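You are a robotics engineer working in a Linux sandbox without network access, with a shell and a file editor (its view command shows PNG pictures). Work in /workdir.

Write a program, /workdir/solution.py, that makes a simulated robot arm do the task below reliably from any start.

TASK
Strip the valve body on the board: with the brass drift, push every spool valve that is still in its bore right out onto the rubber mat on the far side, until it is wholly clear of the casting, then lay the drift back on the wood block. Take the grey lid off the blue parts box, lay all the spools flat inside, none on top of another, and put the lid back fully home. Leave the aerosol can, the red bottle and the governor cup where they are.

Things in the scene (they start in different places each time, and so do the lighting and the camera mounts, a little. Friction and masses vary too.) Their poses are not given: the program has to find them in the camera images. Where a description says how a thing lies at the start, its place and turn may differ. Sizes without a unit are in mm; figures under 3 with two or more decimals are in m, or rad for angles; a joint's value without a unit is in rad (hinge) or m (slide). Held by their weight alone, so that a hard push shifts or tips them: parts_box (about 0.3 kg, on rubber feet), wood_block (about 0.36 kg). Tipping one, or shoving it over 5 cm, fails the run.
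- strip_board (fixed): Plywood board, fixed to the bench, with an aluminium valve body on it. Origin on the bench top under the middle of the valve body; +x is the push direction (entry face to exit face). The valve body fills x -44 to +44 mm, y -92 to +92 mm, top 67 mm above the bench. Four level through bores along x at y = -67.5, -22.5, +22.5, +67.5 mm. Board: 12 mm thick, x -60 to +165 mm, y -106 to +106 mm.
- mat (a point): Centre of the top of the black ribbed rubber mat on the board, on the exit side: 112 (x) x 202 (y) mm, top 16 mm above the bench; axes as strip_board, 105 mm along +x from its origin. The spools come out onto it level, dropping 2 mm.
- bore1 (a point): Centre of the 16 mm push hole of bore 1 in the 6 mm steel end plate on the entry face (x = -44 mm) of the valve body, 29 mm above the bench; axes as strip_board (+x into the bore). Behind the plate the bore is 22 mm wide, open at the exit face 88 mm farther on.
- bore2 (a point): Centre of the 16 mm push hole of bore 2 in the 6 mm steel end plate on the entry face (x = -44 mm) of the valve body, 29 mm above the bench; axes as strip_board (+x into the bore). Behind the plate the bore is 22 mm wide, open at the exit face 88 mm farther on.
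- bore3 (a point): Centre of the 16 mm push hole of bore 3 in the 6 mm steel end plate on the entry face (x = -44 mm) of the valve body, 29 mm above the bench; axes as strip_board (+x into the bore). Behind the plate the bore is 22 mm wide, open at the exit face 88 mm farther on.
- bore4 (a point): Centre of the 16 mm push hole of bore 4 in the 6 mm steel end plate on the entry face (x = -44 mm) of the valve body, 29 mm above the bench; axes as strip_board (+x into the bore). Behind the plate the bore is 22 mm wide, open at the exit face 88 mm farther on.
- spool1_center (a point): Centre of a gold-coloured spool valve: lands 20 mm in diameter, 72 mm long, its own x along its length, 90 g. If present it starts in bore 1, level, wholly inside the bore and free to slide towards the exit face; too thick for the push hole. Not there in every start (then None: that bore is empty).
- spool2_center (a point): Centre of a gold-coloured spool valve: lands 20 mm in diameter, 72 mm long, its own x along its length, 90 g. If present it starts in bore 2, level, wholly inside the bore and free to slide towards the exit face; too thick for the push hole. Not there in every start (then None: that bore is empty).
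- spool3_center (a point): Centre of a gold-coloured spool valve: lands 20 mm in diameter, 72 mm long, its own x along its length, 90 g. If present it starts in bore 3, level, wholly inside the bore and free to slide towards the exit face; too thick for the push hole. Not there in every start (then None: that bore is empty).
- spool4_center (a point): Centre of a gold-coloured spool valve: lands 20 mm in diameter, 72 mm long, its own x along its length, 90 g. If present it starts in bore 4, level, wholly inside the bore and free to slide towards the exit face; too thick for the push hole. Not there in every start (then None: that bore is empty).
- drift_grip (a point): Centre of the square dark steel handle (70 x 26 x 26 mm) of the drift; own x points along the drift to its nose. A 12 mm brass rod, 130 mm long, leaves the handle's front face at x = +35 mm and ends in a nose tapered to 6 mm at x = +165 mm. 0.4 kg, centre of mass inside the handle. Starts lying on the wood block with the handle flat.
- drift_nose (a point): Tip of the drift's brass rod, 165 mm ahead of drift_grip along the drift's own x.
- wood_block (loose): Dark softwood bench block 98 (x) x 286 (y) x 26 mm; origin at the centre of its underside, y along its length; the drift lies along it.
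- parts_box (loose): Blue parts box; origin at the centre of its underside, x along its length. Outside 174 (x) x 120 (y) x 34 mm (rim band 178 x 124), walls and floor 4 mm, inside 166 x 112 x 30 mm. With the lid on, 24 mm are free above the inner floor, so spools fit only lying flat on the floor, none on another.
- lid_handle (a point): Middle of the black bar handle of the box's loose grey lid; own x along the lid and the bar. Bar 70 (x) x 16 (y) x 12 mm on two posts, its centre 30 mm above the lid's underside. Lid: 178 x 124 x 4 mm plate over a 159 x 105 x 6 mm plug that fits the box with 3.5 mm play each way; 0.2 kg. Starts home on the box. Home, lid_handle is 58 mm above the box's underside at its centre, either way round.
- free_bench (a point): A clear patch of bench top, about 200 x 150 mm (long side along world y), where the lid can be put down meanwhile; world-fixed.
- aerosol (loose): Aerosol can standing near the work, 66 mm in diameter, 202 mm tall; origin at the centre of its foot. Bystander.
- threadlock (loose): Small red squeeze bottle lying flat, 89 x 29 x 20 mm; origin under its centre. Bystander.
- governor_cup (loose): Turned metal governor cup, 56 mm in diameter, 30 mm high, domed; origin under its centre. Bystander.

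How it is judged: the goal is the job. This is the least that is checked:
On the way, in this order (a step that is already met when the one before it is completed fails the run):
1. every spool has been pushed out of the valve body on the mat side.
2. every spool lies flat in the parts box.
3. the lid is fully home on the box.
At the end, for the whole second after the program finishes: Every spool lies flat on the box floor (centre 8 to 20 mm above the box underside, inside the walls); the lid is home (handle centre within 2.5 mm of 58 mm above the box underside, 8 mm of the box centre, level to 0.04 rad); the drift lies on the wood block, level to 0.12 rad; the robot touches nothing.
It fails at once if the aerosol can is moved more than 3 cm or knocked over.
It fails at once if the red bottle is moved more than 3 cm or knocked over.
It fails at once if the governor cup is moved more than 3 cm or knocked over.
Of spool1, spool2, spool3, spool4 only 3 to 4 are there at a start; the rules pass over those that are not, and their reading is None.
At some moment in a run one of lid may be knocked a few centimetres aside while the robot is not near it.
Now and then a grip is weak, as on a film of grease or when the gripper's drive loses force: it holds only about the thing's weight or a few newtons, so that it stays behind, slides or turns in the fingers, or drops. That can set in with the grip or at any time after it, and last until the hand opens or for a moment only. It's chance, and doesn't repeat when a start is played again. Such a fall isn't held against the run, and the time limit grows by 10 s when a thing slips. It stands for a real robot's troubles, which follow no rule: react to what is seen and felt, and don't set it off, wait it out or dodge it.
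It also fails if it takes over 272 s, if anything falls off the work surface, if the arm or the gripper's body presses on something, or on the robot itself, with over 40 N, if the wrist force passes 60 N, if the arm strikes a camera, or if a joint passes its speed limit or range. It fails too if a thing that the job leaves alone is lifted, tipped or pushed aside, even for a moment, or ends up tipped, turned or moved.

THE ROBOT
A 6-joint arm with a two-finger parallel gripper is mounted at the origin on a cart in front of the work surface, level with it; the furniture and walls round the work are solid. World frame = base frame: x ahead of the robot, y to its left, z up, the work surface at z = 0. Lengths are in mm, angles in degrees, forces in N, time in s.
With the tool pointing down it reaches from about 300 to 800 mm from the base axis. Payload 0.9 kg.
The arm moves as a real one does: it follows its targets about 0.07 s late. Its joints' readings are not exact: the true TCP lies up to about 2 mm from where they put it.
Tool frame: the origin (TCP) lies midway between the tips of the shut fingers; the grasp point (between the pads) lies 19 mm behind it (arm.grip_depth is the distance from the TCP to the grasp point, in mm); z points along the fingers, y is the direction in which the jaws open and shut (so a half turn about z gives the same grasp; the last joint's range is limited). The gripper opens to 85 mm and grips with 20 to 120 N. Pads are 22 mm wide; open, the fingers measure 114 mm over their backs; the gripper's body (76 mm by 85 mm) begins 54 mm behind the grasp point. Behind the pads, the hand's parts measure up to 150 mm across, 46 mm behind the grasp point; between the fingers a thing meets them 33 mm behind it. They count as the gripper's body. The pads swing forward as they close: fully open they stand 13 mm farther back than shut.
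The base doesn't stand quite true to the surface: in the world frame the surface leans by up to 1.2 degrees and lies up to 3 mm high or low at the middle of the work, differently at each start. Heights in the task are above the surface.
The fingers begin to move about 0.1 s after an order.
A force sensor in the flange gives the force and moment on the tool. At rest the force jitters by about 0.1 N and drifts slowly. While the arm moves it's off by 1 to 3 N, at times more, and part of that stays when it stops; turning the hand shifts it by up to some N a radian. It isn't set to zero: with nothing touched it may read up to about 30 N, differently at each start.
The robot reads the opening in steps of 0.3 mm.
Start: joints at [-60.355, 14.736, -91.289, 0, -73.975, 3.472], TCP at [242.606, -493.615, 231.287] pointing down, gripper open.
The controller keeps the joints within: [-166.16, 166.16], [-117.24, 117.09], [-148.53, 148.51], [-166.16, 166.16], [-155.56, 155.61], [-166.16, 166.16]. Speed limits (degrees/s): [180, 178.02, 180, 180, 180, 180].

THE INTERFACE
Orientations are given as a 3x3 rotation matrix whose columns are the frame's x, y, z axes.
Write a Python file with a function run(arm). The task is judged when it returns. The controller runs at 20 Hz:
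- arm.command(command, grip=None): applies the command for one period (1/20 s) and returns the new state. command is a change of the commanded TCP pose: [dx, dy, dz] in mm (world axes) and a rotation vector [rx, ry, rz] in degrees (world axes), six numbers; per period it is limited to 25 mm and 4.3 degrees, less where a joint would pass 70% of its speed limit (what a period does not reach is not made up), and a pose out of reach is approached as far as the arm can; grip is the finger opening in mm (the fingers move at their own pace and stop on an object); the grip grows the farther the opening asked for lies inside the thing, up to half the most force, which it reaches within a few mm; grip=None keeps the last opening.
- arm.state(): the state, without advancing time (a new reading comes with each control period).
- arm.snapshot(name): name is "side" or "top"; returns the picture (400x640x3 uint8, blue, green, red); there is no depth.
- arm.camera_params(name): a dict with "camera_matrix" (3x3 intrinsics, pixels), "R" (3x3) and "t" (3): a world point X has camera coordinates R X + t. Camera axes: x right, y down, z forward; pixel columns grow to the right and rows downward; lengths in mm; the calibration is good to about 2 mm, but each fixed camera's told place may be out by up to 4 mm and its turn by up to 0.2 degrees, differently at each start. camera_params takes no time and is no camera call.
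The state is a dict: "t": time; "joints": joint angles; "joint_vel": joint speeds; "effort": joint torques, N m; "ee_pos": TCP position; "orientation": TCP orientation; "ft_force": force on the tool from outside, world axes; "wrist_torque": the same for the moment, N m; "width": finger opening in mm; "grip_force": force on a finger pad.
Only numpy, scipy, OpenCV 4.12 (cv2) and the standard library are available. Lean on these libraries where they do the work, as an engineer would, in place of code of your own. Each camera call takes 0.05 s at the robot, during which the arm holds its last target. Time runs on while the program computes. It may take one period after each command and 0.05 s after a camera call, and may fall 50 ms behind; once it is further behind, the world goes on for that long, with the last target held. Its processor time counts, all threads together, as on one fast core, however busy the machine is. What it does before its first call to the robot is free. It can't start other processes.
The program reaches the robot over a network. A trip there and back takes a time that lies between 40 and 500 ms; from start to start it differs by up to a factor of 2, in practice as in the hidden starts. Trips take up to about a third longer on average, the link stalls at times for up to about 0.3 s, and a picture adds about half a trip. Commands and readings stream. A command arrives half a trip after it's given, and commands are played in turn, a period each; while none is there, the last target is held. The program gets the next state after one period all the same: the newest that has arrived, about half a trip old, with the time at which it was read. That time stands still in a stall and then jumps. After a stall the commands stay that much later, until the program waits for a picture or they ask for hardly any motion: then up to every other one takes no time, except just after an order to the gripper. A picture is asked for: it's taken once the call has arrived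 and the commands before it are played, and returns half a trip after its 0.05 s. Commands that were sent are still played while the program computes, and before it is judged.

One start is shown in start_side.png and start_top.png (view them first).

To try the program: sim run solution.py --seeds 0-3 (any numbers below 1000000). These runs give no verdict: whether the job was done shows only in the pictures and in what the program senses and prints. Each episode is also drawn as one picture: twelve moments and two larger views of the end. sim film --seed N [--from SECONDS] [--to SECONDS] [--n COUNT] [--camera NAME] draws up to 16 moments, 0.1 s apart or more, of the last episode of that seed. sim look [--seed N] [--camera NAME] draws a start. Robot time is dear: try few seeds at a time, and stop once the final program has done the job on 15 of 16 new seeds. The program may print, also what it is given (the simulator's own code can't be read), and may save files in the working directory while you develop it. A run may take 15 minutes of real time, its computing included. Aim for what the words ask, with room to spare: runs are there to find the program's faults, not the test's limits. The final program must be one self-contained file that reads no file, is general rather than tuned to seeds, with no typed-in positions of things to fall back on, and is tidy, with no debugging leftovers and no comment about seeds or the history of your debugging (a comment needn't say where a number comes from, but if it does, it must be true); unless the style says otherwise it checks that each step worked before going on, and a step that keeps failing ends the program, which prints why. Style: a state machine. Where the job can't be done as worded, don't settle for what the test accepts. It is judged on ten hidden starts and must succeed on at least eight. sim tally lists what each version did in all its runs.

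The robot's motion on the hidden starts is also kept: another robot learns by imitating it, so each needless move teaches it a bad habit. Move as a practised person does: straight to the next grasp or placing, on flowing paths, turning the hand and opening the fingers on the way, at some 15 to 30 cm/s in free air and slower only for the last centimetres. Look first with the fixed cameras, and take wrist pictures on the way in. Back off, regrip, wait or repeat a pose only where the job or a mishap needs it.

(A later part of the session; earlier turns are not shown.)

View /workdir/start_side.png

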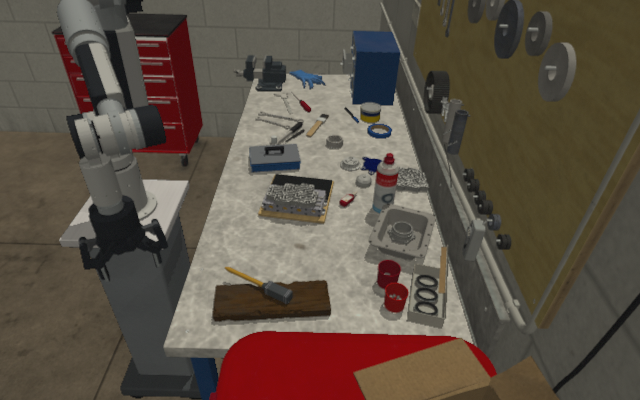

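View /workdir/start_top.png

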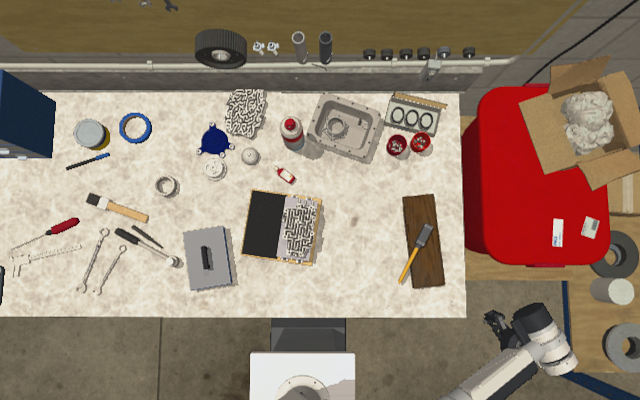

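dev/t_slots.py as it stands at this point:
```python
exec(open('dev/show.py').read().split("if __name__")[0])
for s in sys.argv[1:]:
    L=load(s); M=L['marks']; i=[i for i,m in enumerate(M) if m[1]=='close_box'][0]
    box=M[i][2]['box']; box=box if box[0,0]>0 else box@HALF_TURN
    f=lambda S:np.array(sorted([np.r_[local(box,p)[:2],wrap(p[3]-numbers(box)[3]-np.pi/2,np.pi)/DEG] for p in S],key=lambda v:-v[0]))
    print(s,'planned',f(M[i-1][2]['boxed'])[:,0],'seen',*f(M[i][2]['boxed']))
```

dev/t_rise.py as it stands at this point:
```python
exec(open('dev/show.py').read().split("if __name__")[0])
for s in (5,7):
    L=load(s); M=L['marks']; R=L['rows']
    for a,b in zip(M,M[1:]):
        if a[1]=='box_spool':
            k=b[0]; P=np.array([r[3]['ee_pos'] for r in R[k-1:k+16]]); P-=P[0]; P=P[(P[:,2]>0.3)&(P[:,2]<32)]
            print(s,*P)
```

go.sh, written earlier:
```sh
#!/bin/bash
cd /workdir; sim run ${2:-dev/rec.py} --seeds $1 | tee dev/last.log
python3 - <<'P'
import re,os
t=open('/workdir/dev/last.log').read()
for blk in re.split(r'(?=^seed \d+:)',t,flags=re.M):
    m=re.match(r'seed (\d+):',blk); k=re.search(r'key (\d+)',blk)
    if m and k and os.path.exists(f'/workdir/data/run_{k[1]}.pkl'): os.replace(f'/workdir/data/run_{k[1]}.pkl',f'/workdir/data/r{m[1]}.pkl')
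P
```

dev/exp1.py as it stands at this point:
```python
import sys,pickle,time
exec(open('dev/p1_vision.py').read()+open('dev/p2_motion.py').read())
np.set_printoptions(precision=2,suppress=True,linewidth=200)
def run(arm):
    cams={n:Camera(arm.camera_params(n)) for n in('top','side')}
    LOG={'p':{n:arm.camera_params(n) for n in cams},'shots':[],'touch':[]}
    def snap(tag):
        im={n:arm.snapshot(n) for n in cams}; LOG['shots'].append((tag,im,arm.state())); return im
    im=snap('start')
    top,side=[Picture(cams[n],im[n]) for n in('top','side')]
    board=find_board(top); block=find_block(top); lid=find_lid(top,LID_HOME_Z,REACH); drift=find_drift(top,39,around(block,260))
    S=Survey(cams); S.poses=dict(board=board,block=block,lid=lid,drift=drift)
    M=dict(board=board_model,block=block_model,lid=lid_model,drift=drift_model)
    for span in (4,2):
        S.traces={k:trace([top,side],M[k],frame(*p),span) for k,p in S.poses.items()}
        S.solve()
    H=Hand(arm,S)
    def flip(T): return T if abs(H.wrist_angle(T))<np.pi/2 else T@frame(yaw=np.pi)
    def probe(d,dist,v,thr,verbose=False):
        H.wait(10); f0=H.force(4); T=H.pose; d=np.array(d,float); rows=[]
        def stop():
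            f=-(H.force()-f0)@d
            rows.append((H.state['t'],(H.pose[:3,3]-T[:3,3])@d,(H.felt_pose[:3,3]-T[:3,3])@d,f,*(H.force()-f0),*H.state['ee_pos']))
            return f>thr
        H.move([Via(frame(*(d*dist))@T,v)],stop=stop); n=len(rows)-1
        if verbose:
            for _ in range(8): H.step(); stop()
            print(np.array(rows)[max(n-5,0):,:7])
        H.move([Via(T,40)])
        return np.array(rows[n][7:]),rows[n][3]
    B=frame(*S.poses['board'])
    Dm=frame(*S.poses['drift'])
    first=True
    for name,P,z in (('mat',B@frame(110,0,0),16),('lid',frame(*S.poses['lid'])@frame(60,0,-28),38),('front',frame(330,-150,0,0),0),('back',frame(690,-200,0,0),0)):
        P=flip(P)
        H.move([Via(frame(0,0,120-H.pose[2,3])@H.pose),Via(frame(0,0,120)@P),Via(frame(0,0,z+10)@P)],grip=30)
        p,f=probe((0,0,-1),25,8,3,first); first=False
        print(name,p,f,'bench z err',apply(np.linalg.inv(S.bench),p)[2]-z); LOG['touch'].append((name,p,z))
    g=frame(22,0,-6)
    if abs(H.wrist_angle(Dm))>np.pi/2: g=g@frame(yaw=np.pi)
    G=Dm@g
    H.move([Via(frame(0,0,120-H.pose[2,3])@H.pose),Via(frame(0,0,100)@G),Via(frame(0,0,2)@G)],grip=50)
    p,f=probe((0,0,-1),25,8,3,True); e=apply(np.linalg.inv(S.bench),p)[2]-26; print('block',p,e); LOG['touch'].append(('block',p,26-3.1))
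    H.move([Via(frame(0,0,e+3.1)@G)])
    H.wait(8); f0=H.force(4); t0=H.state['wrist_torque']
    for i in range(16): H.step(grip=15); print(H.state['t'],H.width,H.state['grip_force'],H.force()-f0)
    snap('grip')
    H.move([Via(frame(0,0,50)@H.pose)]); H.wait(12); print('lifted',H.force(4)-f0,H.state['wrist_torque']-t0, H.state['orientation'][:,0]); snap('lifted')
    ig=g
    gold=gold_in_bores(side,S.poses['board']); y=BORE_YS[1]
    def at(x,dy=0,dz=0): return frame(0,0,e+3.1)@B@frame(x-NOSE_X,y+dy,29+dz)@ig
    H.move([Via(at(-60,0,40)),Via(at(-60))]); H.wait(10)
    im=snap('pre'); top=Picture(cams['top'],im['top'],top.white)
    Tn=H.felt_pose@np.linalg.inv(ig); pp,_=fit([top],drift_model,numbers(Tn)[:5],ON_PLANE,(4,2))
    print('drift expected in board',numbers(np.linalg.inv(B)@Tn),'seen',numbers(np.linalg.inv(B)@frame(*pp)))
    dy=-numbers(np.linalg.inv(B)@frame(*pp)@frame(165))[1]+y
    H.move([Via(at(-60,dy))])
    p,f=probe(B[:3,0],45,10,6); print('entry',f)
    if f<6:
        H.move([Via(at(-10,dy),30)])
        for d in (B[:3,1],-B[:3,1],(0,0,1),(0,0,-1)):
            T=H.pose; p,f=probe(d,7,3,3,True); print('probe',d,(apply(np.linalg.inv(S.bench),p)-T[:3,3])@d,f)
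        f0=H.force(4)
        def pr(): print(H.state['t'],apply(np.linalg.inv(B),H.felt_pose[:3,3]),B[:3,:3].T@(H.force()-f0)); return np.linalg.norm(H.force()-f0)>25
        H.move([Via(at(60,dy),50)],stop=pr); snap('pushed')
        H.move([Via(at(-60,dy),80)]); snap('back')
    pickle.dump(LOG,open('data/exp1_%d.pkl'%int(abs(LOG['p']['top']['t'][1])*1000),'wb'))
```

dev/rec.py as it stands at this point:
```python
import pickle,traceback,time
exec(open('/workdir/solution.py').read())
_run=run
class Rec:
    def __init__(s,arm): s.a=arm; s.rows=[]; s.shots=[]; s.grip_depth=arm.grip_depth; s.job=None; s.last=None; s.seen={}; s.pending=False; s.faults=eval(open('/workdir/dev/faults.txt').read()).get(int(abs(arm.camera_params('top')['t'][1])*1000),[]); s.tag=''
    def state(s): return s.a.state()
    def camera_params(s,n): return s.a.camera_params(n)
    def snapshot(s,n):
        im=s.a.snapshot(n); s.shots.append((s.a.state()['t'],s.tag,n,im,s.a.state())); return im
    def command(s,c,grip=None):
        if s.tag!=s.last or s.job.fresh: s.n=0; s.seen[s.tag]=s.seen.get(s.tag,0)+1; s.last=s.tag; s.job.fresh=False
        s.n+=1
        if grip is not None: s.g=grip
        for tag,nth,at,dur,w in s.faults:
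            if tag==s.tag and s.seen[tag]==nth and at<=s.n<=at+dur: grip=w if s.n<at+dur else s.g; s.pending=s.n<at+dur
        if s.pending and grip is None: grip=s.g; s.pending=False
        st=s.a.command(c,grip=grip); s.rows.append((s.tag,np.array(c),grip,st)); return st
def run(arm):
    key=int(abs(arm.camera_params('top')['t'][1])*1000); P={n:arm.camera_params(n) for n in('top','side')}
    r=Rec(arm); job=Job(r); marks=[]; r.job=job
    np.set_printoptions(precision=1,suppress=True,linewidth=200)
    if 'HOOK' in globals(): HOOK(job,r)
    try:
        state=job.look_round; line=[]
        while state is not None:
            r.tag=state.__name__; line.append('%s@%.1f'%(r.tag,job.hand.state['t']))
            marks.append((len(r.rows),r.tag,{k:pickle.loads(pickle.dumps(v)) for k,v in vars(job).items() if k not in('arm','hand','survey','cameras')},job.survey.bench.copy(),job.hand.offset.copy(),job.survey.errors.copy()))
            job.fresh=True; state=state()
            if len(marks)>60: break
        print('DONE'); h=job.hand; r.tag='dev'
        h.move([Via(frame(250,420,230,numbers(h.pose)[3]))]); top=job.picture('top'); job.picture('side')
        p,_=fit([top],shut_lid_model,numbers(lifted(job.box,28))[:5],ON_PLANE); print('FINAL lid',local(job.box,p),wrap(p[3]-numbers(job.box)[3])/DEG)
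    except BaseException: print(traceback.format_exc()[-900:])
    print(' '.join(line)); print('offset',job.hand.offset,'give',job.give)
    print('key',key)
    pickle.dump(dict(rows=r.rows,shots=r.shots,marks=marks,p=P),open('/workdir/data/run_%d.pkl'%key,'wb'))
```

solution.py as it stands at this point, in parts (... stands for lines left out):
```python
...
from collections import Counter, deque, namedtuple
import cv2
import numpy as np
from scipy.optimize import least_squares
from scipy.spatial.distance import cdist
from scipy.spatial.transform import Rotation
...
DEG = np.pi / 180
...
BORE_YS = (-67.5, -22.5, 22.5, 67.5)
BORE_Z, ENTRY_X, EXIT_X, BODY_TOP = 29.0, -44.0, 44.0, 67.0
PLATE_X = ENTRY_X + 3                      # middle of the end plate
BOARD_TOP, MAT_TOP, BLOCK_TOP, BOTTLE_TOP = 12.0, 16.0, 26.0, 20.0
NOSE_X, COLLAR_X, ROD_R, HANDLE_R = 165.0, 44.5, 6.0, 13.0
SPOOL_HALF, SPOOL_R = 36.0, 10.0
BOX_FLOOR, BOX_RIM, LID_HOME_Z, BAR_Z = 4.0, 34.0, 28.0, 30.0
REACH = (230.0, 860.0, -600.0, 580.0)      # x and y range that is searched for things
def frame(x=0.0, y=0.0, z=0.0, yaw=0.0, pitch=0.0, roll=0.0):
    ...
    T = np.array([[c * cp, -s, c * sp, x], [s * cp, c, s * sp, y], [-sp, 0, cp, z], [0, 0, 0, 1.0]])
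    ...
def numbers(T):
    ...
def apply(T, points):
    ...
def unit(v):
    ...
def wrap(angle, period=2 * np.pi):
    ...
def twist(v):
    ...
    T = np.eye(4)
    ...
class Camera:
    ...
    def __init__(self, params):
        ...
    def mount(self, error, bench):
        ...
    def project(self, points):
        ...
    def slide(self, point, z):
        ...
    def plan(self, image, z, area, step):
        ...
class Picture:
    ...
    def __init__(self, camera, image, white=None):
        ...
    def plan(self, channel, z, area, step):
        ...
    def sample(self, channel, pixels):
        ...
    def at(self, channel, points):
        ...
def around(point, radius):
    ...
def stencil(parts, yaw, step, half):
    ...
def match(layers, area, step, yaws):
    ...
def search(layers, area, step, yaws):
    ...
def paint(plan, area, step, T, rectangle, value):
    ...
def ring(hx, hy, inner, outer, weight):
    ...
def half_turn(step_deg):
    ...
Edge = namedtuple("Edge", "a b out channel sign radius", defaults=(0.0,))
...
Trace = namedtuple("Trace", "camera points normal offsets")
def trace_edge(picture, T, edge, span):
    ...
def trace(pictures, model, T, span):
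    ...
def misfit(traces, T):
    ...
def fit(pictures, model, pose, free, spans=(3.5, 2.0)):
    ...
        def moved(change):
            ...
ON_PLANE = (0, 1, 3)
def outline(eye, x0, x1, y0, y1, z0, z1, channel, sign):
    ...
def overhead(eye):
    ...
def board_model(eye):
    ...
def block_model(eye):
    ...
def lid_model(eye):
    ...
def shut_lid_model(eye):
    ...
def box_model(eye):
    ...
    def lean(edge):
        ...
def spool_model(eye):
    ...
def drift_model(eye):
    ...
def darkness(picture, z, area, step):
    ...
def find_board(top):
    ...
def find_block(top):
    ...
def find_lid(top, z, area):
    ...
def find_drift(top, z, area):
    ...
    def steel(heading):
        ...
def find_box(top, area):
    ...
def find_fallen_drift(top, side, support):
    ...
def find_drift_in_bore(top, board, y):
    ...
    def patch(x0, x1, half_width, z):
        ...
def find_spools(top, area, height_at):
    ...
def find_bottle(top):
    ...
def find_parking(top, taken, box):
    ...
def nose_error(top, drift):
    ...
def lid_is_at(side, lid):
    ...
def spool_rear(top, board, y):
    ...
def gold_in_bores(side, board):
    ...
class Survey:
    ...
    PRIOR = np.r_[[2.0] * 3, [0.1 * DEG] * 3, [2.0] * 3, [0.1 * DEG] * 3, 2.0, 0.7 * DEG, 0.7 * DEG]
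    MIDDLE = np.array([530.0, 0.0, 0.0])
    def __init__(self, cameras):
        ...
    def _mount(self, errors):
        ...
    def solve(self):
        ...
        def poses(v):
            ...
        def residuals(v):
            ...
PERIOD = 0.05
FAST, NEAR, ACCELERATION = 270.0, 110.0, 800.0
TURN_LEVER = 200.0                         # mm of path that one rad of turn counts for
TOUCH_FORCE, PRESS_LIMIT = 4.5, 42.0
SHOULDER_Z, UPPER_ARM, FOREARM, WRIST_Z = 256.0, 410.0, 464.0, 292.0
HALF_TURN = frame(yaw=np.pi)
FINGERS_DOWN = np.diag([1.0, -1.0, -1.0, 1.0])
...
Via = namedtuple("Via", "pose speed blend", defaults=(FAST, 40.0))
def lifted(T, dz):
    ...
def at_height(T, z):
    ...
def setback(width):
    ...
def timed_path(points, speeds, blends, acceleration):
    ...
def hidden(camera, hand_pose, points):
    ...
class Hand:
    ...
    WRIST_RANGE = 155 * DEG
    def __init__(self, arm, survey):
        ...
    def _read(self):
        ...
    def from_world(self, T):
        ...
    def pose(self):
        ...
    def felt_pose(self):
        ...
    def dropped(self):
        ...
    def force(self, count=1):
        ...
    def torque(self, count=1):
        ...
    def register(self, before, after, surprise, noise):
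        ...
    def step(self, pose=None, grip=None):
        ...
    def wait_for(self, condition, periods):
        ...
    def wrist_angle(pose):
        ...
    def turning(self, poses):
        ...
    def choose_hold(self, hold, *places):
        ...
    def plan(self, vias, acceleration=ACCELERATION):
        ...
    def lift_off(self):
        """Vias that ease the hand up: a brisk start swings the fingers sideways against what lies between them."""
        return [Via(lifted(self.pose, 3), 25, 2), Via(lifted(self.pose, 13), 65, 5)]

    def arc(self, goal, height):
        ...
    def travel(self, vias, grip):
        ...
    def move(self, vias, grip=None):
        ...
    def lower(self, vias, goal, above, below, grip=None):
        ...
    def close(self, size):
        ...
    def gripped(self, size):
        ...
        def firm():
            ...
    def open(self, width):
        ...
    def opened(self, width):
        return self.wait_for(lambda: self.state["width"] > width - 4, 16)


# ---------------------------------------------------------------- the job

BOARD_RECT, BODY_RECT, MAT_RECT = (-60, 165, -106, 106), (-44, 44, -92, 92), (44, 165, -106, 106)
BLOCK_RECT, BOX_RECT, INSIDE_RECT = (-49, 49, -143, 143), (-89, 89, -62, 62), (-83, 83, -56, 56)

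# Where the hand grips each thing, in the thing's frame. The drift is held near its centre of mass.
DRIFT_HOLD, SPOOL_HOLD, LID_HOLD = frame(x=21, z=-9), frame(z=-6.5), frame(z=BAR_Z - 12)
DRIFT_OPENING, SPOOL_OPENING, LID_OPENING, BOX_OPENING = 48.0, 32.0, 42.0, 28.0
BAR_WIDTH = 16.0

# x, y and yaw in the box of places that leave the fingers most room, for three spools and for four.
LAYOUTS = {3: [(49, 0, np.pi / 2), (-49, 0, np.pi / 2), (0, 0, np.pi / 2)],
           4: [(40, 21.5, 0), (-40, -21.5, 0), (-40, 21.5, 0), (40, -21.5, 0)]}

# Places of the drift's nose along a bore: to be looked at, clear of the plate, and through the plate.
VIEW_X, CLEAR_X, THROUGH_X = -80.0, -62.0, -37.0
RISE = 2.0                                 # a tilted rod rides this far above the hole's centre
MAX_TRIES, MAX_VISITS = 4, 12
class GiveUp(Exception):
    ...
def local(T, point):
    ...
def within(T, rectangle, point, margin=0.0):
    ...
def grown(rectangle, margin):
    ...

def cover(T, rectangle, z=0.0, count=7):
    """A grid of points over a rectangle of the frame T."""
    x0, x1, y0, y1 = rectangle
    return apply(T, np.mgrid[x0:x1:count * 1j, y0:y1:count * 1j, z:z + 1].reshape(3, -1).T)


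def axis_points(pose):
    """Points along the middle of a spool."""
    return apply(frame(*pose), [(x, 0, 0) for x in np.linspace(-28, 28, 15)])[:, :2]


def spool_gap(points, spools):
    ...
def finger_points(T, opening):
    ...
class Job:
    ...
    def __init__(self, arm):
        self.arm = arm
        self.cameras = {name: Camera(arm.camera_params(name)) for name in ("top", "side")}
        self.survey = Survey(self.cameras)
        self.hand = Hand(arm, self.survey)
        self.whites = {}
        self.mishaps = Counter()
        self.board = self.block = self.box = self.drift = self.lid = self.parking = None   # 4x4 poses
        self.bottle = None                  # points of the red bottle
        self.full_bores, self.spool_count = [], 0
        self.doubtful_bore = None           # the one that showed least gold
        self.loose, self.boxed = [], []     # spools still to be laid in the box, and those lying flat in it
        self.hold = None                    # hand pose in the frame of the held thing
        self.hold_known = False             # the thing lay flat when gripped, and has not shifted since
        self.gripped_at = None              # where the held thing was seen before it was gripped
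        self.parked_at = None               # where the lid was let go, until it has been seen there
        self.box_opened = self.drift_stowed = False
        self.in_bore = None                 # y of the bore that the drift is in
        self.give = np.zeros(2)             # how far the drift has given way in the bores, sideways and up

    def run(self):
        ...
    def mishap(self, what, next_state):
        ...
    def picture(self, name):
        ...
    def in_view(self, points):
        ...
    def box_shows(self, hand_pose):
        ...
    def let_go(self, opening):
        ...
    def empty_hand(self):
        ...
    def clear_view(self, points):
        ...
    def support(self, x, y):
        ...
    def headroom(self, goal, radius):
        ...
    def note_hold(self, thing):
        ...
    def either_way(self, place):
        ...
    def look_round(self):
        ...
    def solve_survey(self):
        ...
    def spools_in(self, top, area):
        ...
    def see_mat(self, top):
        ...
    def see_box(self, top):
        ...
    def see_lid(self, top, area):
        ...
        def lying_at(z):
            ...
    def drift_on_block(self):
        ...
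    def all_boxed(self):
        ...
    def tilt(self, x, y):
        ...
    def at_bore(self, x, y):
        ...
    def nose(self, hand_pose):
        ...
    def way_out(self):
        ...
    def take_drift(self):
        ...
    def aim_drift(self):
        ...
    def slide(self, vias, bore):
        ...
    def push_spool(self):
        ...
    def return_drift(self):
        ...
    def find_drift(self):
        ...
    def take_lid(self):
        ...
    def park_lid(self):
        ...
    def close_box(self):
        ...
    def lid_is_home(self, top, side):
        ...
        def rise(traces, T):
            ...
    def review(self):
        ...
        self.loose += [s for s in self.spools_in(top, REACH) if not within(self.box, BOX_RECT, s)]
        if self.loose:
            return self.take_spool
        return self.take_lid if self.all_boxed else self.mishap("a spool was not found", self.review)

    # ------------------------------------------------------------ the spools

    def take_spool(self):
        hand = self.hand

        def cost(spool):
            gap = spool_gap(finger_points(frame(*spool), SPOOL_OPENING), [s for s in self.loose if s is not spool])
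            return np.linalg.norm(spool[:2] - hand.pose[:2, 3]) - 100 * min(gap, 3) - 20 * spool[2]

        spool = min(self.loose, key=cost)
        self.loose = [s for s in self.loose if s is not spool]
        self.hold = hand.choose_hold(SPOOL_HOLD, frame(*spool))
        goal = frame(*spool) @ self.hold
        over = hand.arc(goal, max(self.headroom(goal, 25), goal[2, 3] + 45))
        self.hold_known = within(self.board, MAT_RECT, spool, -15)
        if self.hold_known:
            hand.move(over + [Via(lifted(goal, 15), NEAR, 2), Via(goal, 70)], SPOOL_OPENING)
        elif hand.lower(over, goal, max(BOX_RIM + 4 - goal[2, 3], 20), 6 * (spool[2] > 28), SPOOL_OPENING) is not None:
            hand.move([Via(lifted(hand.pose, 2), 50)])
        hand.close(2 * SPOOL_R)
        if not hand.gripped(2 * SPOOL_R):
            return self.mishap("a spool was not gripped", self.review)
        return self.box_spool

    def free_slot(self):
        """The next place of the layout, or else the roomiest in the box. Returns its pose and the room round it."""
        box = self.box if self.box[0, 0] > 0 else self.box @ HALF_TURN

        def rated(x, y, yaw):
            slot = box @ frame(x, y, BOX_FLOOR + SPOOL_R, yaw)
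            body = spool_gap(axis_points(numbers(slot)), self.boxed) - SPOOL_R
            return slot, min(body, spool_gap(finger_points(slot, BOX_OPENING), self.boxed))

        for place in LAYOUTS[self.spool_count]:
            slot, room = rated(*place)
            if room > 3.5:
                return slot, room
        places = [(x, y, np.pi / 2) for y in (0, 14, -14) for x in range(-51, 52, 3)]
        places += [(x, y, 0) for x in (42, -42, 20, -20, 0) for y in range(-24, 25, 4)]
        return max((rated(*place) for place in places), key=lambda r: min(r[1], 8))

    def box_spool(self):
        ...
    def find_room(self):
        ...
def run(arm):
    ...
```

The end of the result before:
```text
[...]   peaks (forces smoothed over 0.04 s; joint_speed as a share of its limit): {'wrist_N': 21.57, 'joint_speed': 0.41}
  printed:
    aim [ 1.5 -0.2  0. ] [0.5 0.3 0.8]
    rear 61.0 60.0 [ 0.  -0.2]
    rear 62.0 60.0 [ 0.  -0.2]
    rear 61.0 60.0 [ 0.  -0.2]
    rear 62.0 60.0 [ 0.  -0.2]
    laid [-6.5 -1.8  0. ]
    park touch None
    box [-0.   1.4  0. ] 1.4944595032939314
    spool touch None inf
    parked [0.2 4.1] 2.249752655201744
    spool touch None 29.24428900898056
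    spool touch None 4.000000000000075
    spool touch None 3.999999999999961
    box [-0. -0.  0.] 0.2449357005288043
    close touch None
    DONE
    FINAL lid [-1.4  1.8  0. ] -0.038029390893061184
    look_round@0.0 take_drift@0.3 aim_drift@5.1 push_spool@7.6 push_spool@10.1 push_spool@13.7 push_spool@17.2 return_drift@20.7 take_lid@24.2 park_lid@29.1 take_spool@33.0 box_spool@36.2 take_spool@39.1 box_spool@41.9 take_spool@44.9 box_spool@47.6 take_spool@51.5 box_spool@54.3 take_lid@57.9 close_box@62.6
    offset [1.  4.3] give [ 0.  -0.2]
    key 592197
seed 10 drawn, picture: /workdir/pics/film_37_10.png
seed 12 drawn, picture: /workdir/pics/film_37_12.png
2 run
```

```bash
cd /workdir && python3 dev/show.py 10 55 104; python3 dev/t_slots.py 12; sed -i 's/(5,7)/(12,)/' dev/t_rise.py; python3 dev/t_rise.py
```

View /workdir/pics/b.png

View /workdir/pics/a.png

```text
12 planned [ 40.  40. -40. -40.] seen [ 43.4  24.  -90. ] [ 38.  -22.7 -89.6] [-43.   20.5 -89.8] [-43.1 -22.6 -89.6]
12 [-2.4 -1.5  5.2] [-2.9 -1.7 10.7] [-2.9 -1.6 17.4] [-2.7 -1.4 26.4]
12 [-0.7 -0.5  0.8] [-1.5 -1.   3.1] [-2.1 -1.4  6.9] [-2.9 -1.8 13.3] [-2.9 -1.8 19.8] [-2.5 -1.4 29.2]
12 [-1.6 -1.2  0.4] [-2.3 -1.8  5.2] [-2.9 -2.3 11.3] [-2.8 -2.2 18.2] [-2.  -1.7 27.8]
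12 [-0.9 -0.5  0.7] [-1.7 -0.9  2.9] [-2.3 -1.2  6.5] [-2.9 -1.6 10.7] [-3.1 -1.8 19.6] [-2.7 -1.6 29.7]
```

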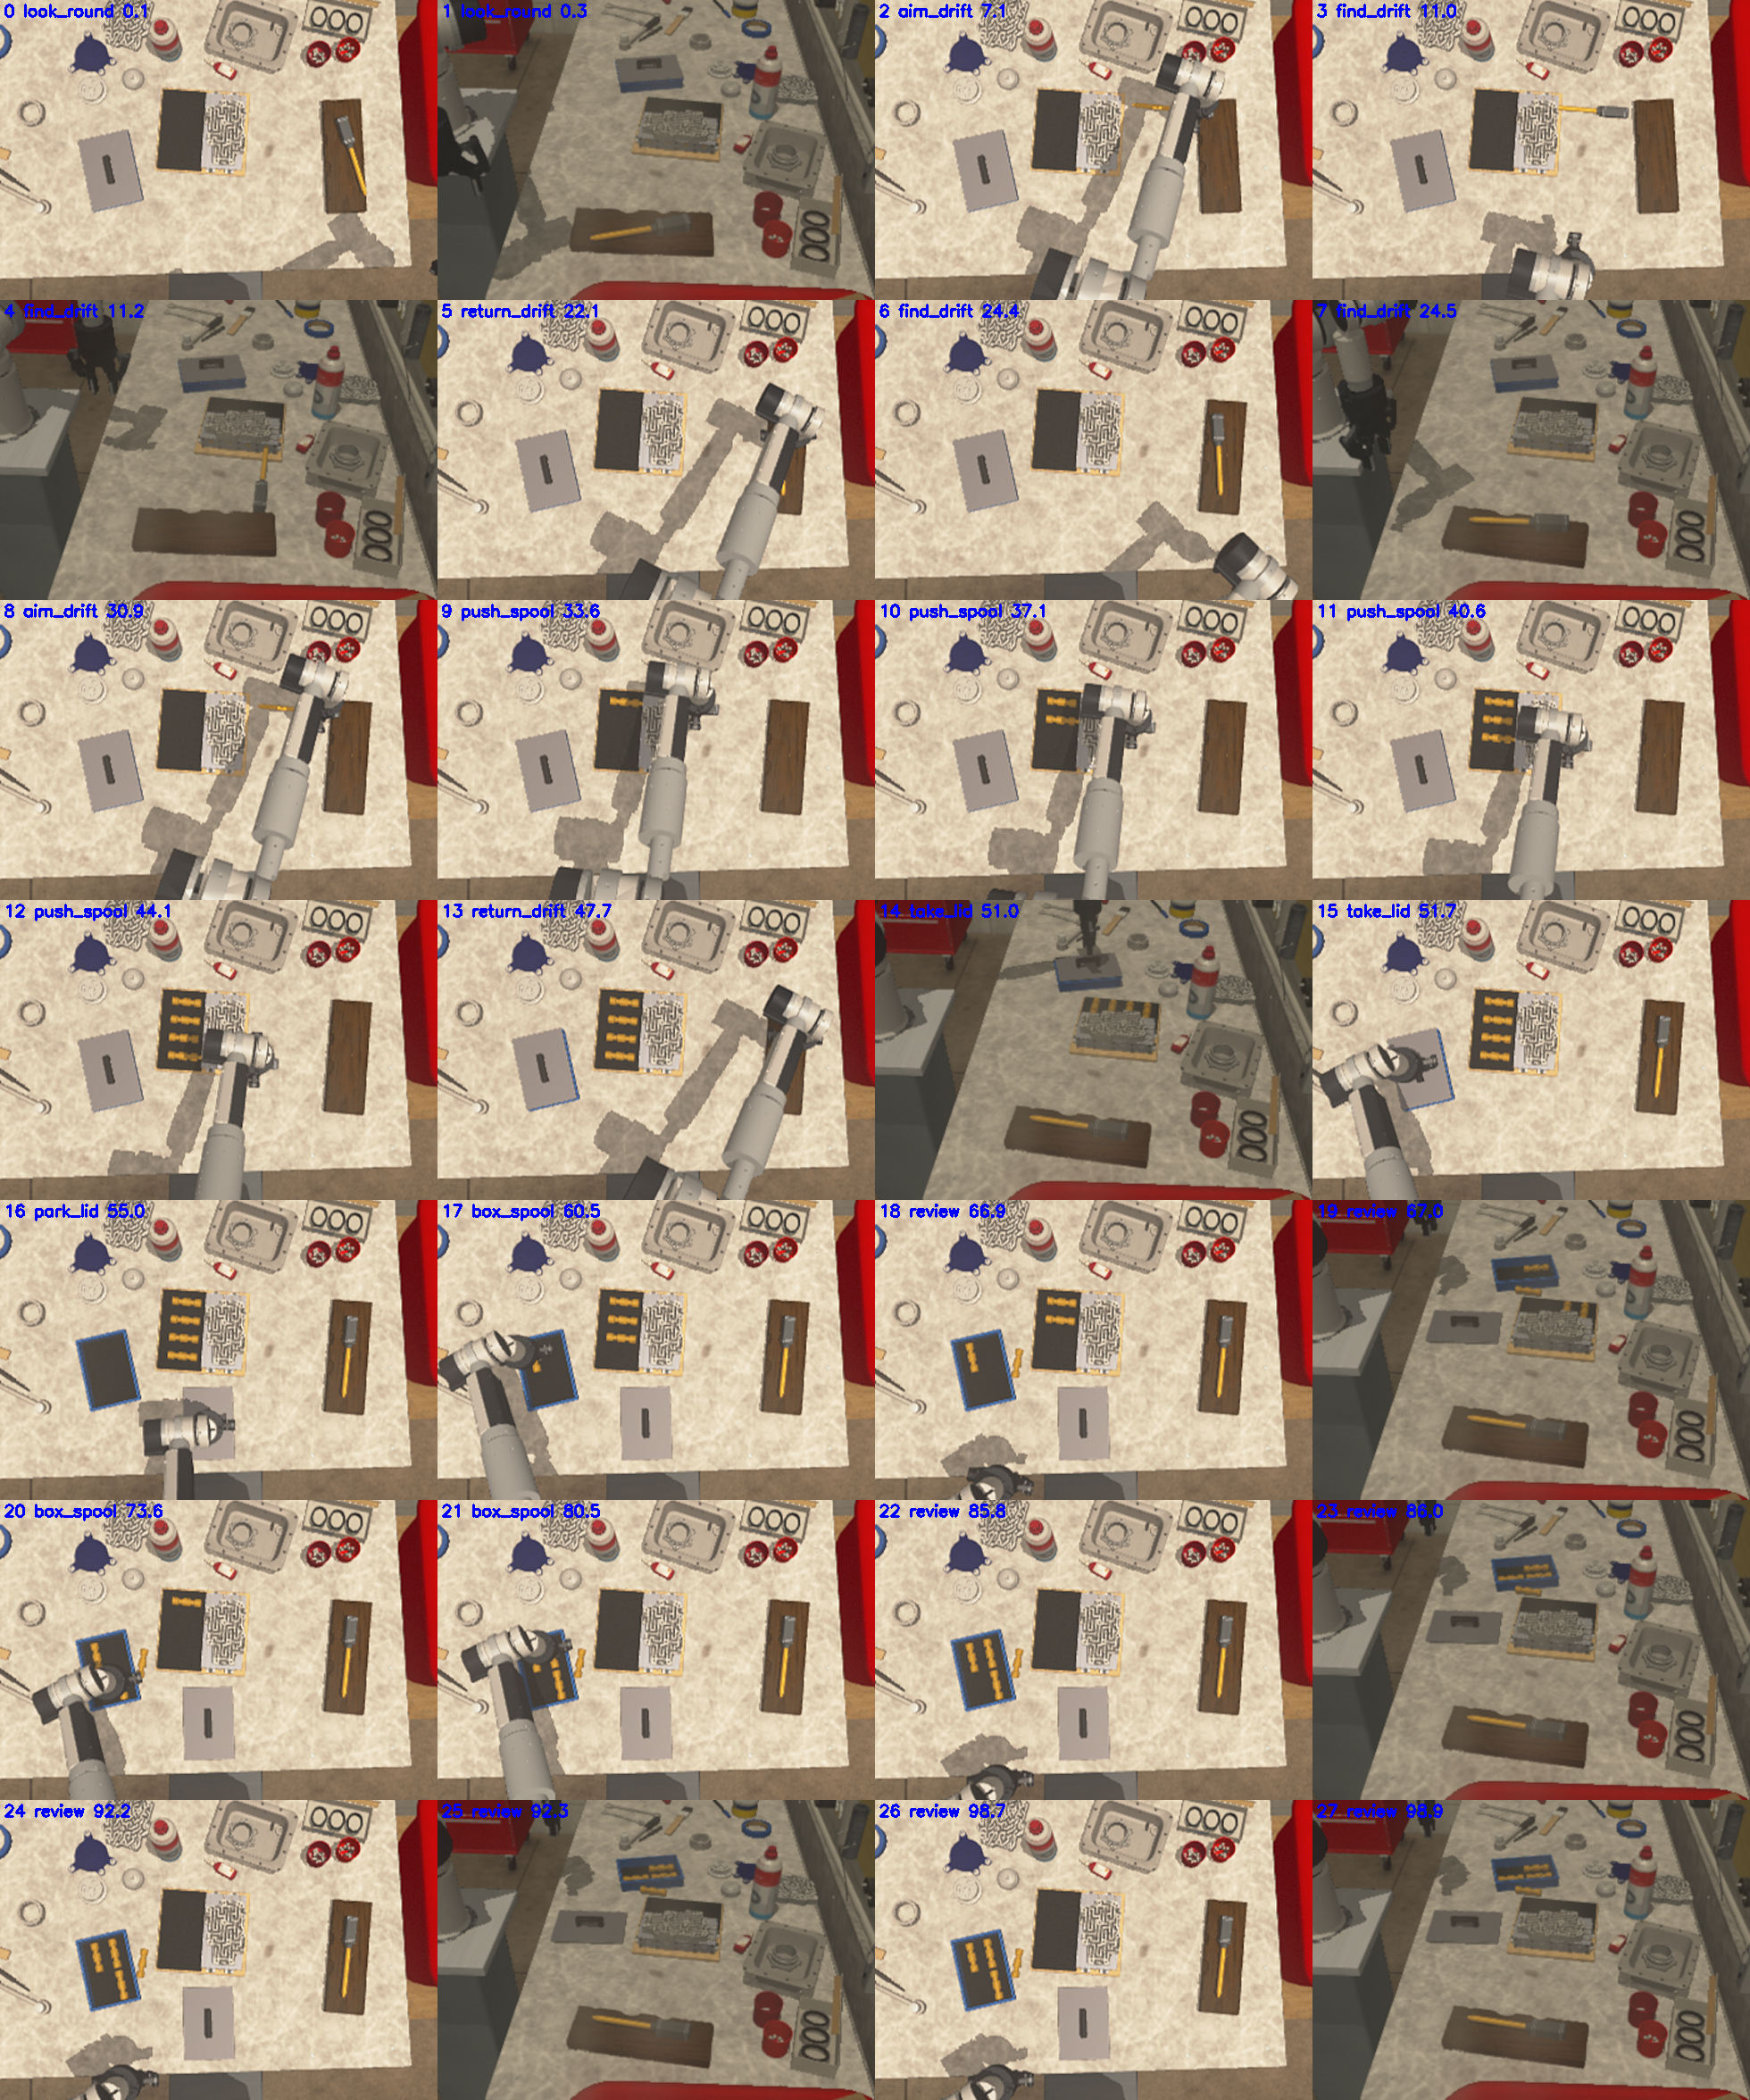

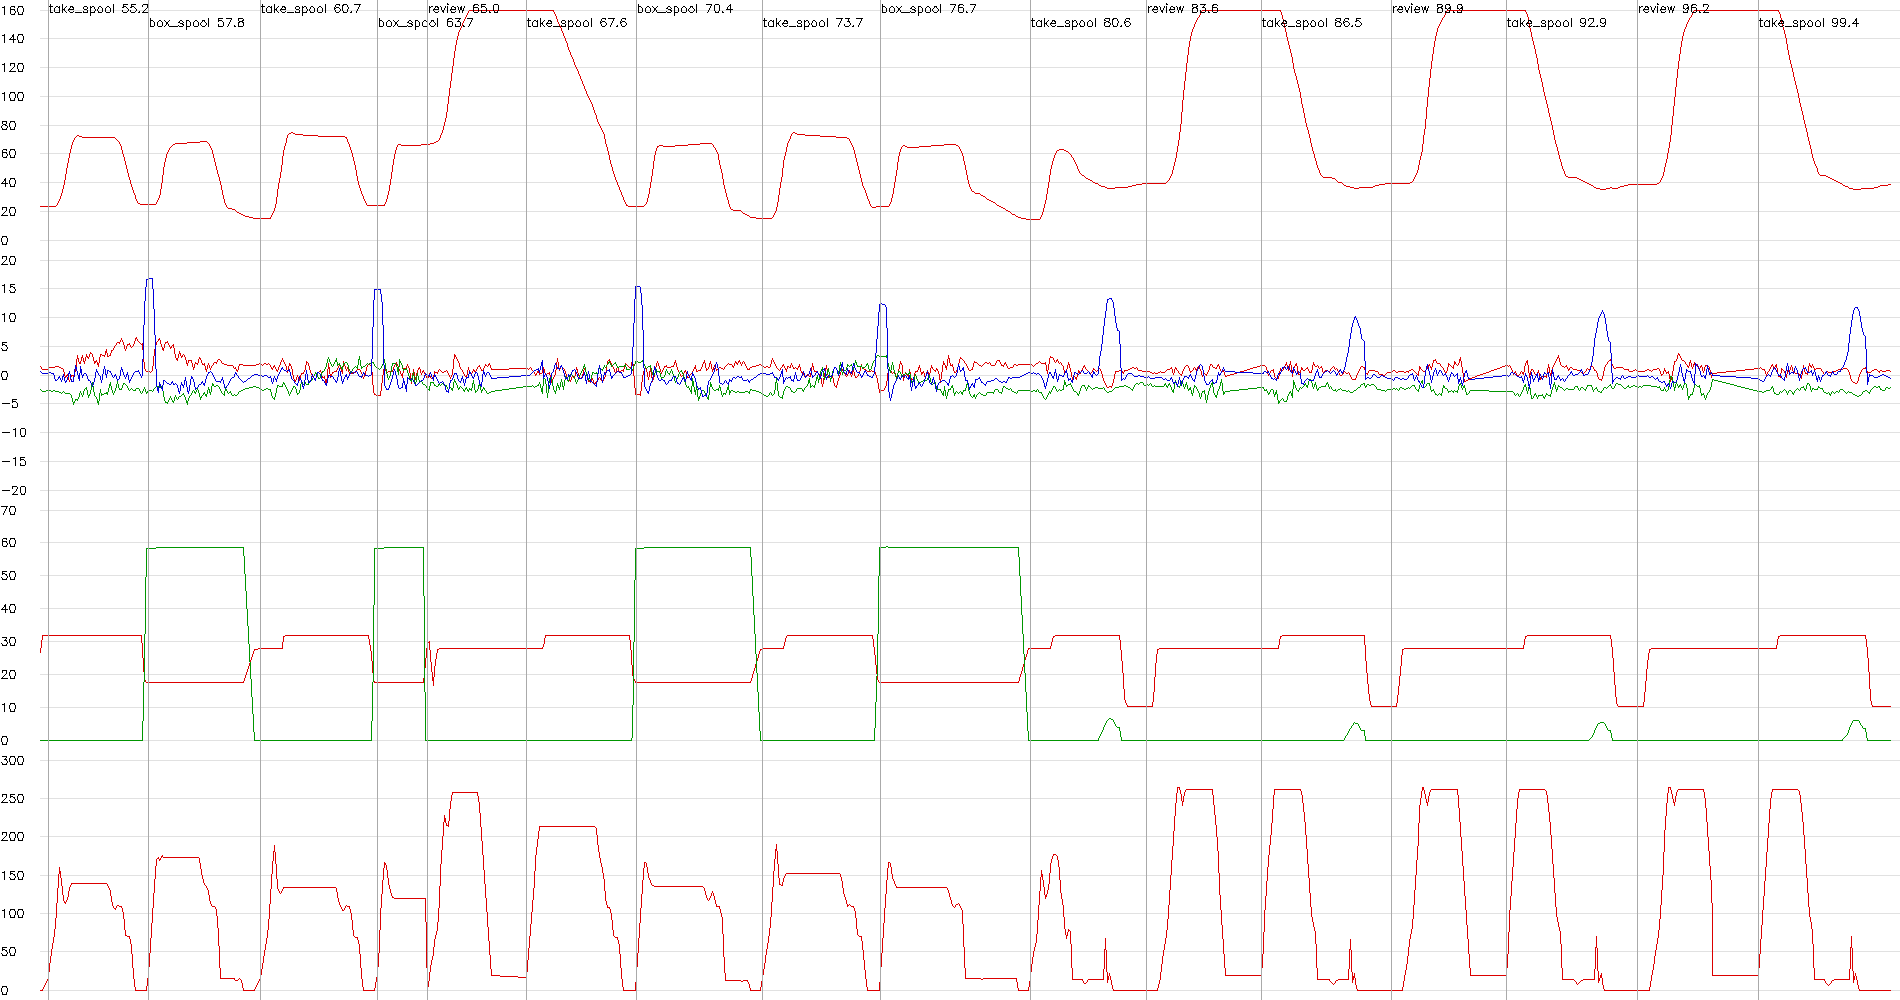

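```bash
cd /workdir && python3 - <<'P'
def sub(path,a,b):
    s=open(path).read(); assert s.count(a)==1,(a,s.count(a)); open(path,'w').write(s.replace(a,b))
M,J='dev/p2_motion.py','dev/p3_job.py'
sub(M,'''"""Vias that ease the hand up: a brisk start swings the fingers sideways against what lies between them."""''','''"""Vias that ease the hand up: it swerves a little as it starts, and must not flick what it has let go."""''')
sub(J,"48.0, 32.0, 42.0, 28.0\nBAR_WIDTH = 16.0","48.0, 32.0, 42.0, 28.0\nFULL_OPENING, BAR_WIDTH = 85.0, 16.0")
sub(J,"frame(z=BAR_Z - 12)\n","frame(z=BAR_Z - 12)\nENDS_HOLD = frame(z=-6.5 - setback(2 * SPOOL_HALF), yaw=np.pi / 2)\n")
sub(J,'''def axis_points(pose):''','''def border(T, rectangle, z):
    """Points round a rectangle of the frame T."""
    x0, x1, y0, y1 = rectangle
    corners = np.array([(x0, y0, z), (x1, y0, z), (x1, y1, z), (x0, y1, z)])
    return apply(T, np.linspace(corners, np.roll(corners, 1, axis=0), 40).reshape(-1, 3))


def finger_room(hand_pose, opening, obstacles):
    """Least sideways gap between the open hand, which widens upwards, and the obstacle points above its tips."""
    x, y, z = apply(np.linalg.inv(hand_pose), obstacles).T
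    z = z - setback(opening)
    flare = np.clip(z - 33, 0, None)
    gaps = np.maximum(np.abs(x) - 11 - 0.7 * flare, np.abs(y) - opening / 2 - 8 - 0.24 * z - flare)
    return gaps[z > -1].min(initial=np.inf)


def axis_points(pose):''')
sub(J,'''        self.hold = None     ''','''        self.missed = []                    # hand poses that the fingers could not get down to
        self.hold = None     ''')
s=open(J).read()
a=s.index("    def take_spool"); b=s.index("    def free_slot")
s=s[:a]+'''    def grasps(self, spool):
        """Ways to grip the spool, as (cost, hand pose in its frame, opening): across it, or else over its ends."""
        T = frame(*spool)
        obstacles = np.concatenate(
            [border(self.box, BOX_RECT, BOX_RIM), border(self.box, INSIDE_RECT, BOX_RIM), self.bottle,
             border(self.board, BOARD_RECT, BOARD_TOP), border(self.board, MAT_RECT, MAT_TOP),
             border(self.board, BODY_RECT, BODY_TOP), border(self.block, BLOCK_RECT, BLOCK_TOP),
             border(self.lid, BOX_RECT, 10), border(self.lid, (-35, 35, -8, 8), BAR_Z + 6)]
            + [border(frame(*s), SPOOL_RECT, 2) for s in self.loose + self.boxed if s is not spool])
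        obstacles = obstacles[np.linalg.norm(obstacles[:, :2] - spool[:2], axis=1) < 130]
        ways = [(2 * abs(x) + 15 * abs(y), frame(x, y) @ SPOOL_HOLD, SPOOL_OPENING)
                for x in (0, 14, -14, 24, -24) for y in (0, 3, -3)]
        ways += [(250 + 5 * abs(y), frame(0, y) @ ENDS_HOLD, FULL_OPENING) for y in (0, 3, -3, 6, -6)]
        for cost, hold, opening in ways:
            pose = T @ hold
            tried = sum(np.linalg.norm(m[:2, 3] - pose[:2, 3]) < 50 and abs(m[:2, 0] @ pose[:2, 0]) > 0.9
                        for m in self.missed)
            yield cost + 1000 * tried - 100 * min(finger_room(pose, opening, obstacles), 3), hold, opening

    def take_spool(self):
        hand = self.hand
        options = [(cost + np.linalg.norm(spool[:2] - hand.pose[:2, 3]) / 4 - 5 * spool[2], spool, hold, opening)
                   for spool in self.loose for cost, hold, opening in self.grasps(spool)]
        _, spool, hold, opening = min(options, key=lambda option: option[0])
        self.loose = [s for s in self.loose if s is not spool]
        hold = hand.choose_hold(hold, frame(*spool))
        goal = frame(*spool) @ hold
        across = opening == SPOOL_OPENING
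        over = hand.arc(goal, max(self.headroom(goal, opening / 2 + 12), goal[2, 3] + 45))
        self.hold = frame(y=-hold[1, 3]) @ hold if across else hold      # the jaws centre it
        self.hold_known = within(self.board, MAT_RECT, spool, -15) and across
        touch = None
        if self.hold_known:
            hand.move(over + [Via(lifted(goal, 15), NEAR, 2), Via(goal, 70)], opening)
        else:
            touch = hand.lower(over, goal, max(BOX_RIM + 4 - goal[2, 3], 20), 6 * (spool[2] > 28), opening)
        if touch is not None:
            hand.move([Via(lifted(hand.pose, 2), 50)])
        size = 2 * (SPOOL_R if across else SPOOL_HALF)
        hand.close(size)
        if not hand.gripped(size):
            hand.open(opening)
            hand.opened(opening)
            if touch is not None:
                self.missed.append(goal)
            return self.mishap("a spool was not gripped", self.review)
        return self.box_spool if across else self.shift_spool

    def shift_spool(self):
        """Held by its ends, a spool leaves no room for the fingers in the box: lay it on the mat to take it anew."""
        hand = self.hand
        places = [self.board @ frame(x, y, MAT_TOP + SPOOL_R, np.pi / 2) for x in (112, 135) for y in (0, 50, -50)]
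        place = max(places, key=lambda T: min(spool_gap(axis_points(numbers(T)), self.loose), 40))
        goal = self.either_way(place)
        hand.lower(hand.arc(goal, self.headroom(goal, 60) + 10), goal, 15, 0)
        if hand.dropped:
            return self.mishap("a spool was dropped", self.review)
        hand.open(FULL_OPENING)
        hand.opened(FULL_OPENING)
        return self.review

'''+s[b:]
open(J,'w').write(s)
sub(J,"(-83, 83, -56, 56)\n","(-83, 83, -56, 56)\nSPOOL_RECT = (-SPOOL_HALF, SPOOL_HALF, -SPOOL_R, SPOOL_R)\n")
P
cat dev/p1_vision.py dev/p2_motion.py dev/p3_job.py > solution.py
python3 - <<'P'
import re
s=open('/workdir/dev/faults.txt').read(); d=eval(s)
d={592467:[('box_spool',2,22,3,30)]}
open('/workdir/dev/faults.txt','w').write(repr(d))
P
dev/go.sh 10
```

```text
seed 10: ran (107.67 s, 3.93 s of it while the program computed)
  peaks (forces smoothed over 0.04 s; joint_speed as a share of its limit): {'wrist_N': 26.14, 'joint_speed': 0.43}
  printed:
    aim [ 2.5 -1.5  0. ] [0.4 0.2 1. ]
    rear 61.0 60.0 [ 0. -0.]
    rear 60.0 60.0 [ 0. -0.]
    rear 60.0 60.0 [ 0. -0.]
    rear 62.0 60.0 [ 0. -0.]
    laid [-6.6 -0.9  0. ]
    park touch None
    box [-0.3  0.9  0. ] 1.8753691360529021
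    spool touch None inf
    parked [-0.4  3.7] -2.5807771789868457
    42.6 s: a spool was dropped
    box [-0. -0.  0.] -0.061542257192538544
    spool touch None 30.75211343797575
    spool touch None 4.000000000000018
    61.5 s: a spool was not gripped
    box [-0.2  0.3  0. ] -0.8201515247061171
    69.8 s: a spool was not gripped
    box [-0.1  0.2  0. ] -0.8578070392298294
    77.5 s: a spool was not gripped
    box [-0.3  0.3  0. ] -0.9726229547750629
    box [-0.   0.1  0. ] -0.18846442024638077
    spool touch None 4.339936597822906
    box [-0.1 -0.   0. ] -0.021764631482035186
    close touch None
    DONE
    FINAL lid [ 0.2 -0.6  0. ] -0.09377412873064166
    look_round@0.0 take_drift@0.3 aim_drift@4.8 push_spool@7.3 push_spool@9.8 push_spool@13.4 push_spool@17.0 return_drift@20.5 take_lid@24.0 park_lid@29.3 take_spool@32.5 box_spool@35.3 take_spool@38.2 box_spool@41.3 review@42.6 take_spool@44.7 box_spool@48.0 take_spool@51.2 box_spool@54.3 take_spool@57.4 review@61.5 take_spool@63.7 review@69.8 take_spool@72.0 review@77.5 take_spool@79.7 shift_spool@85.7 review@88.2 take_spool@90.8 box_spool@94.3 take_lid@97.7 close_box@100.3
    offset [1.2 4.2] give [ 0. -0.]
    key 592467
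seed 10 drawn, picture: /workdir/pics/film_38_10.png
1 run
```

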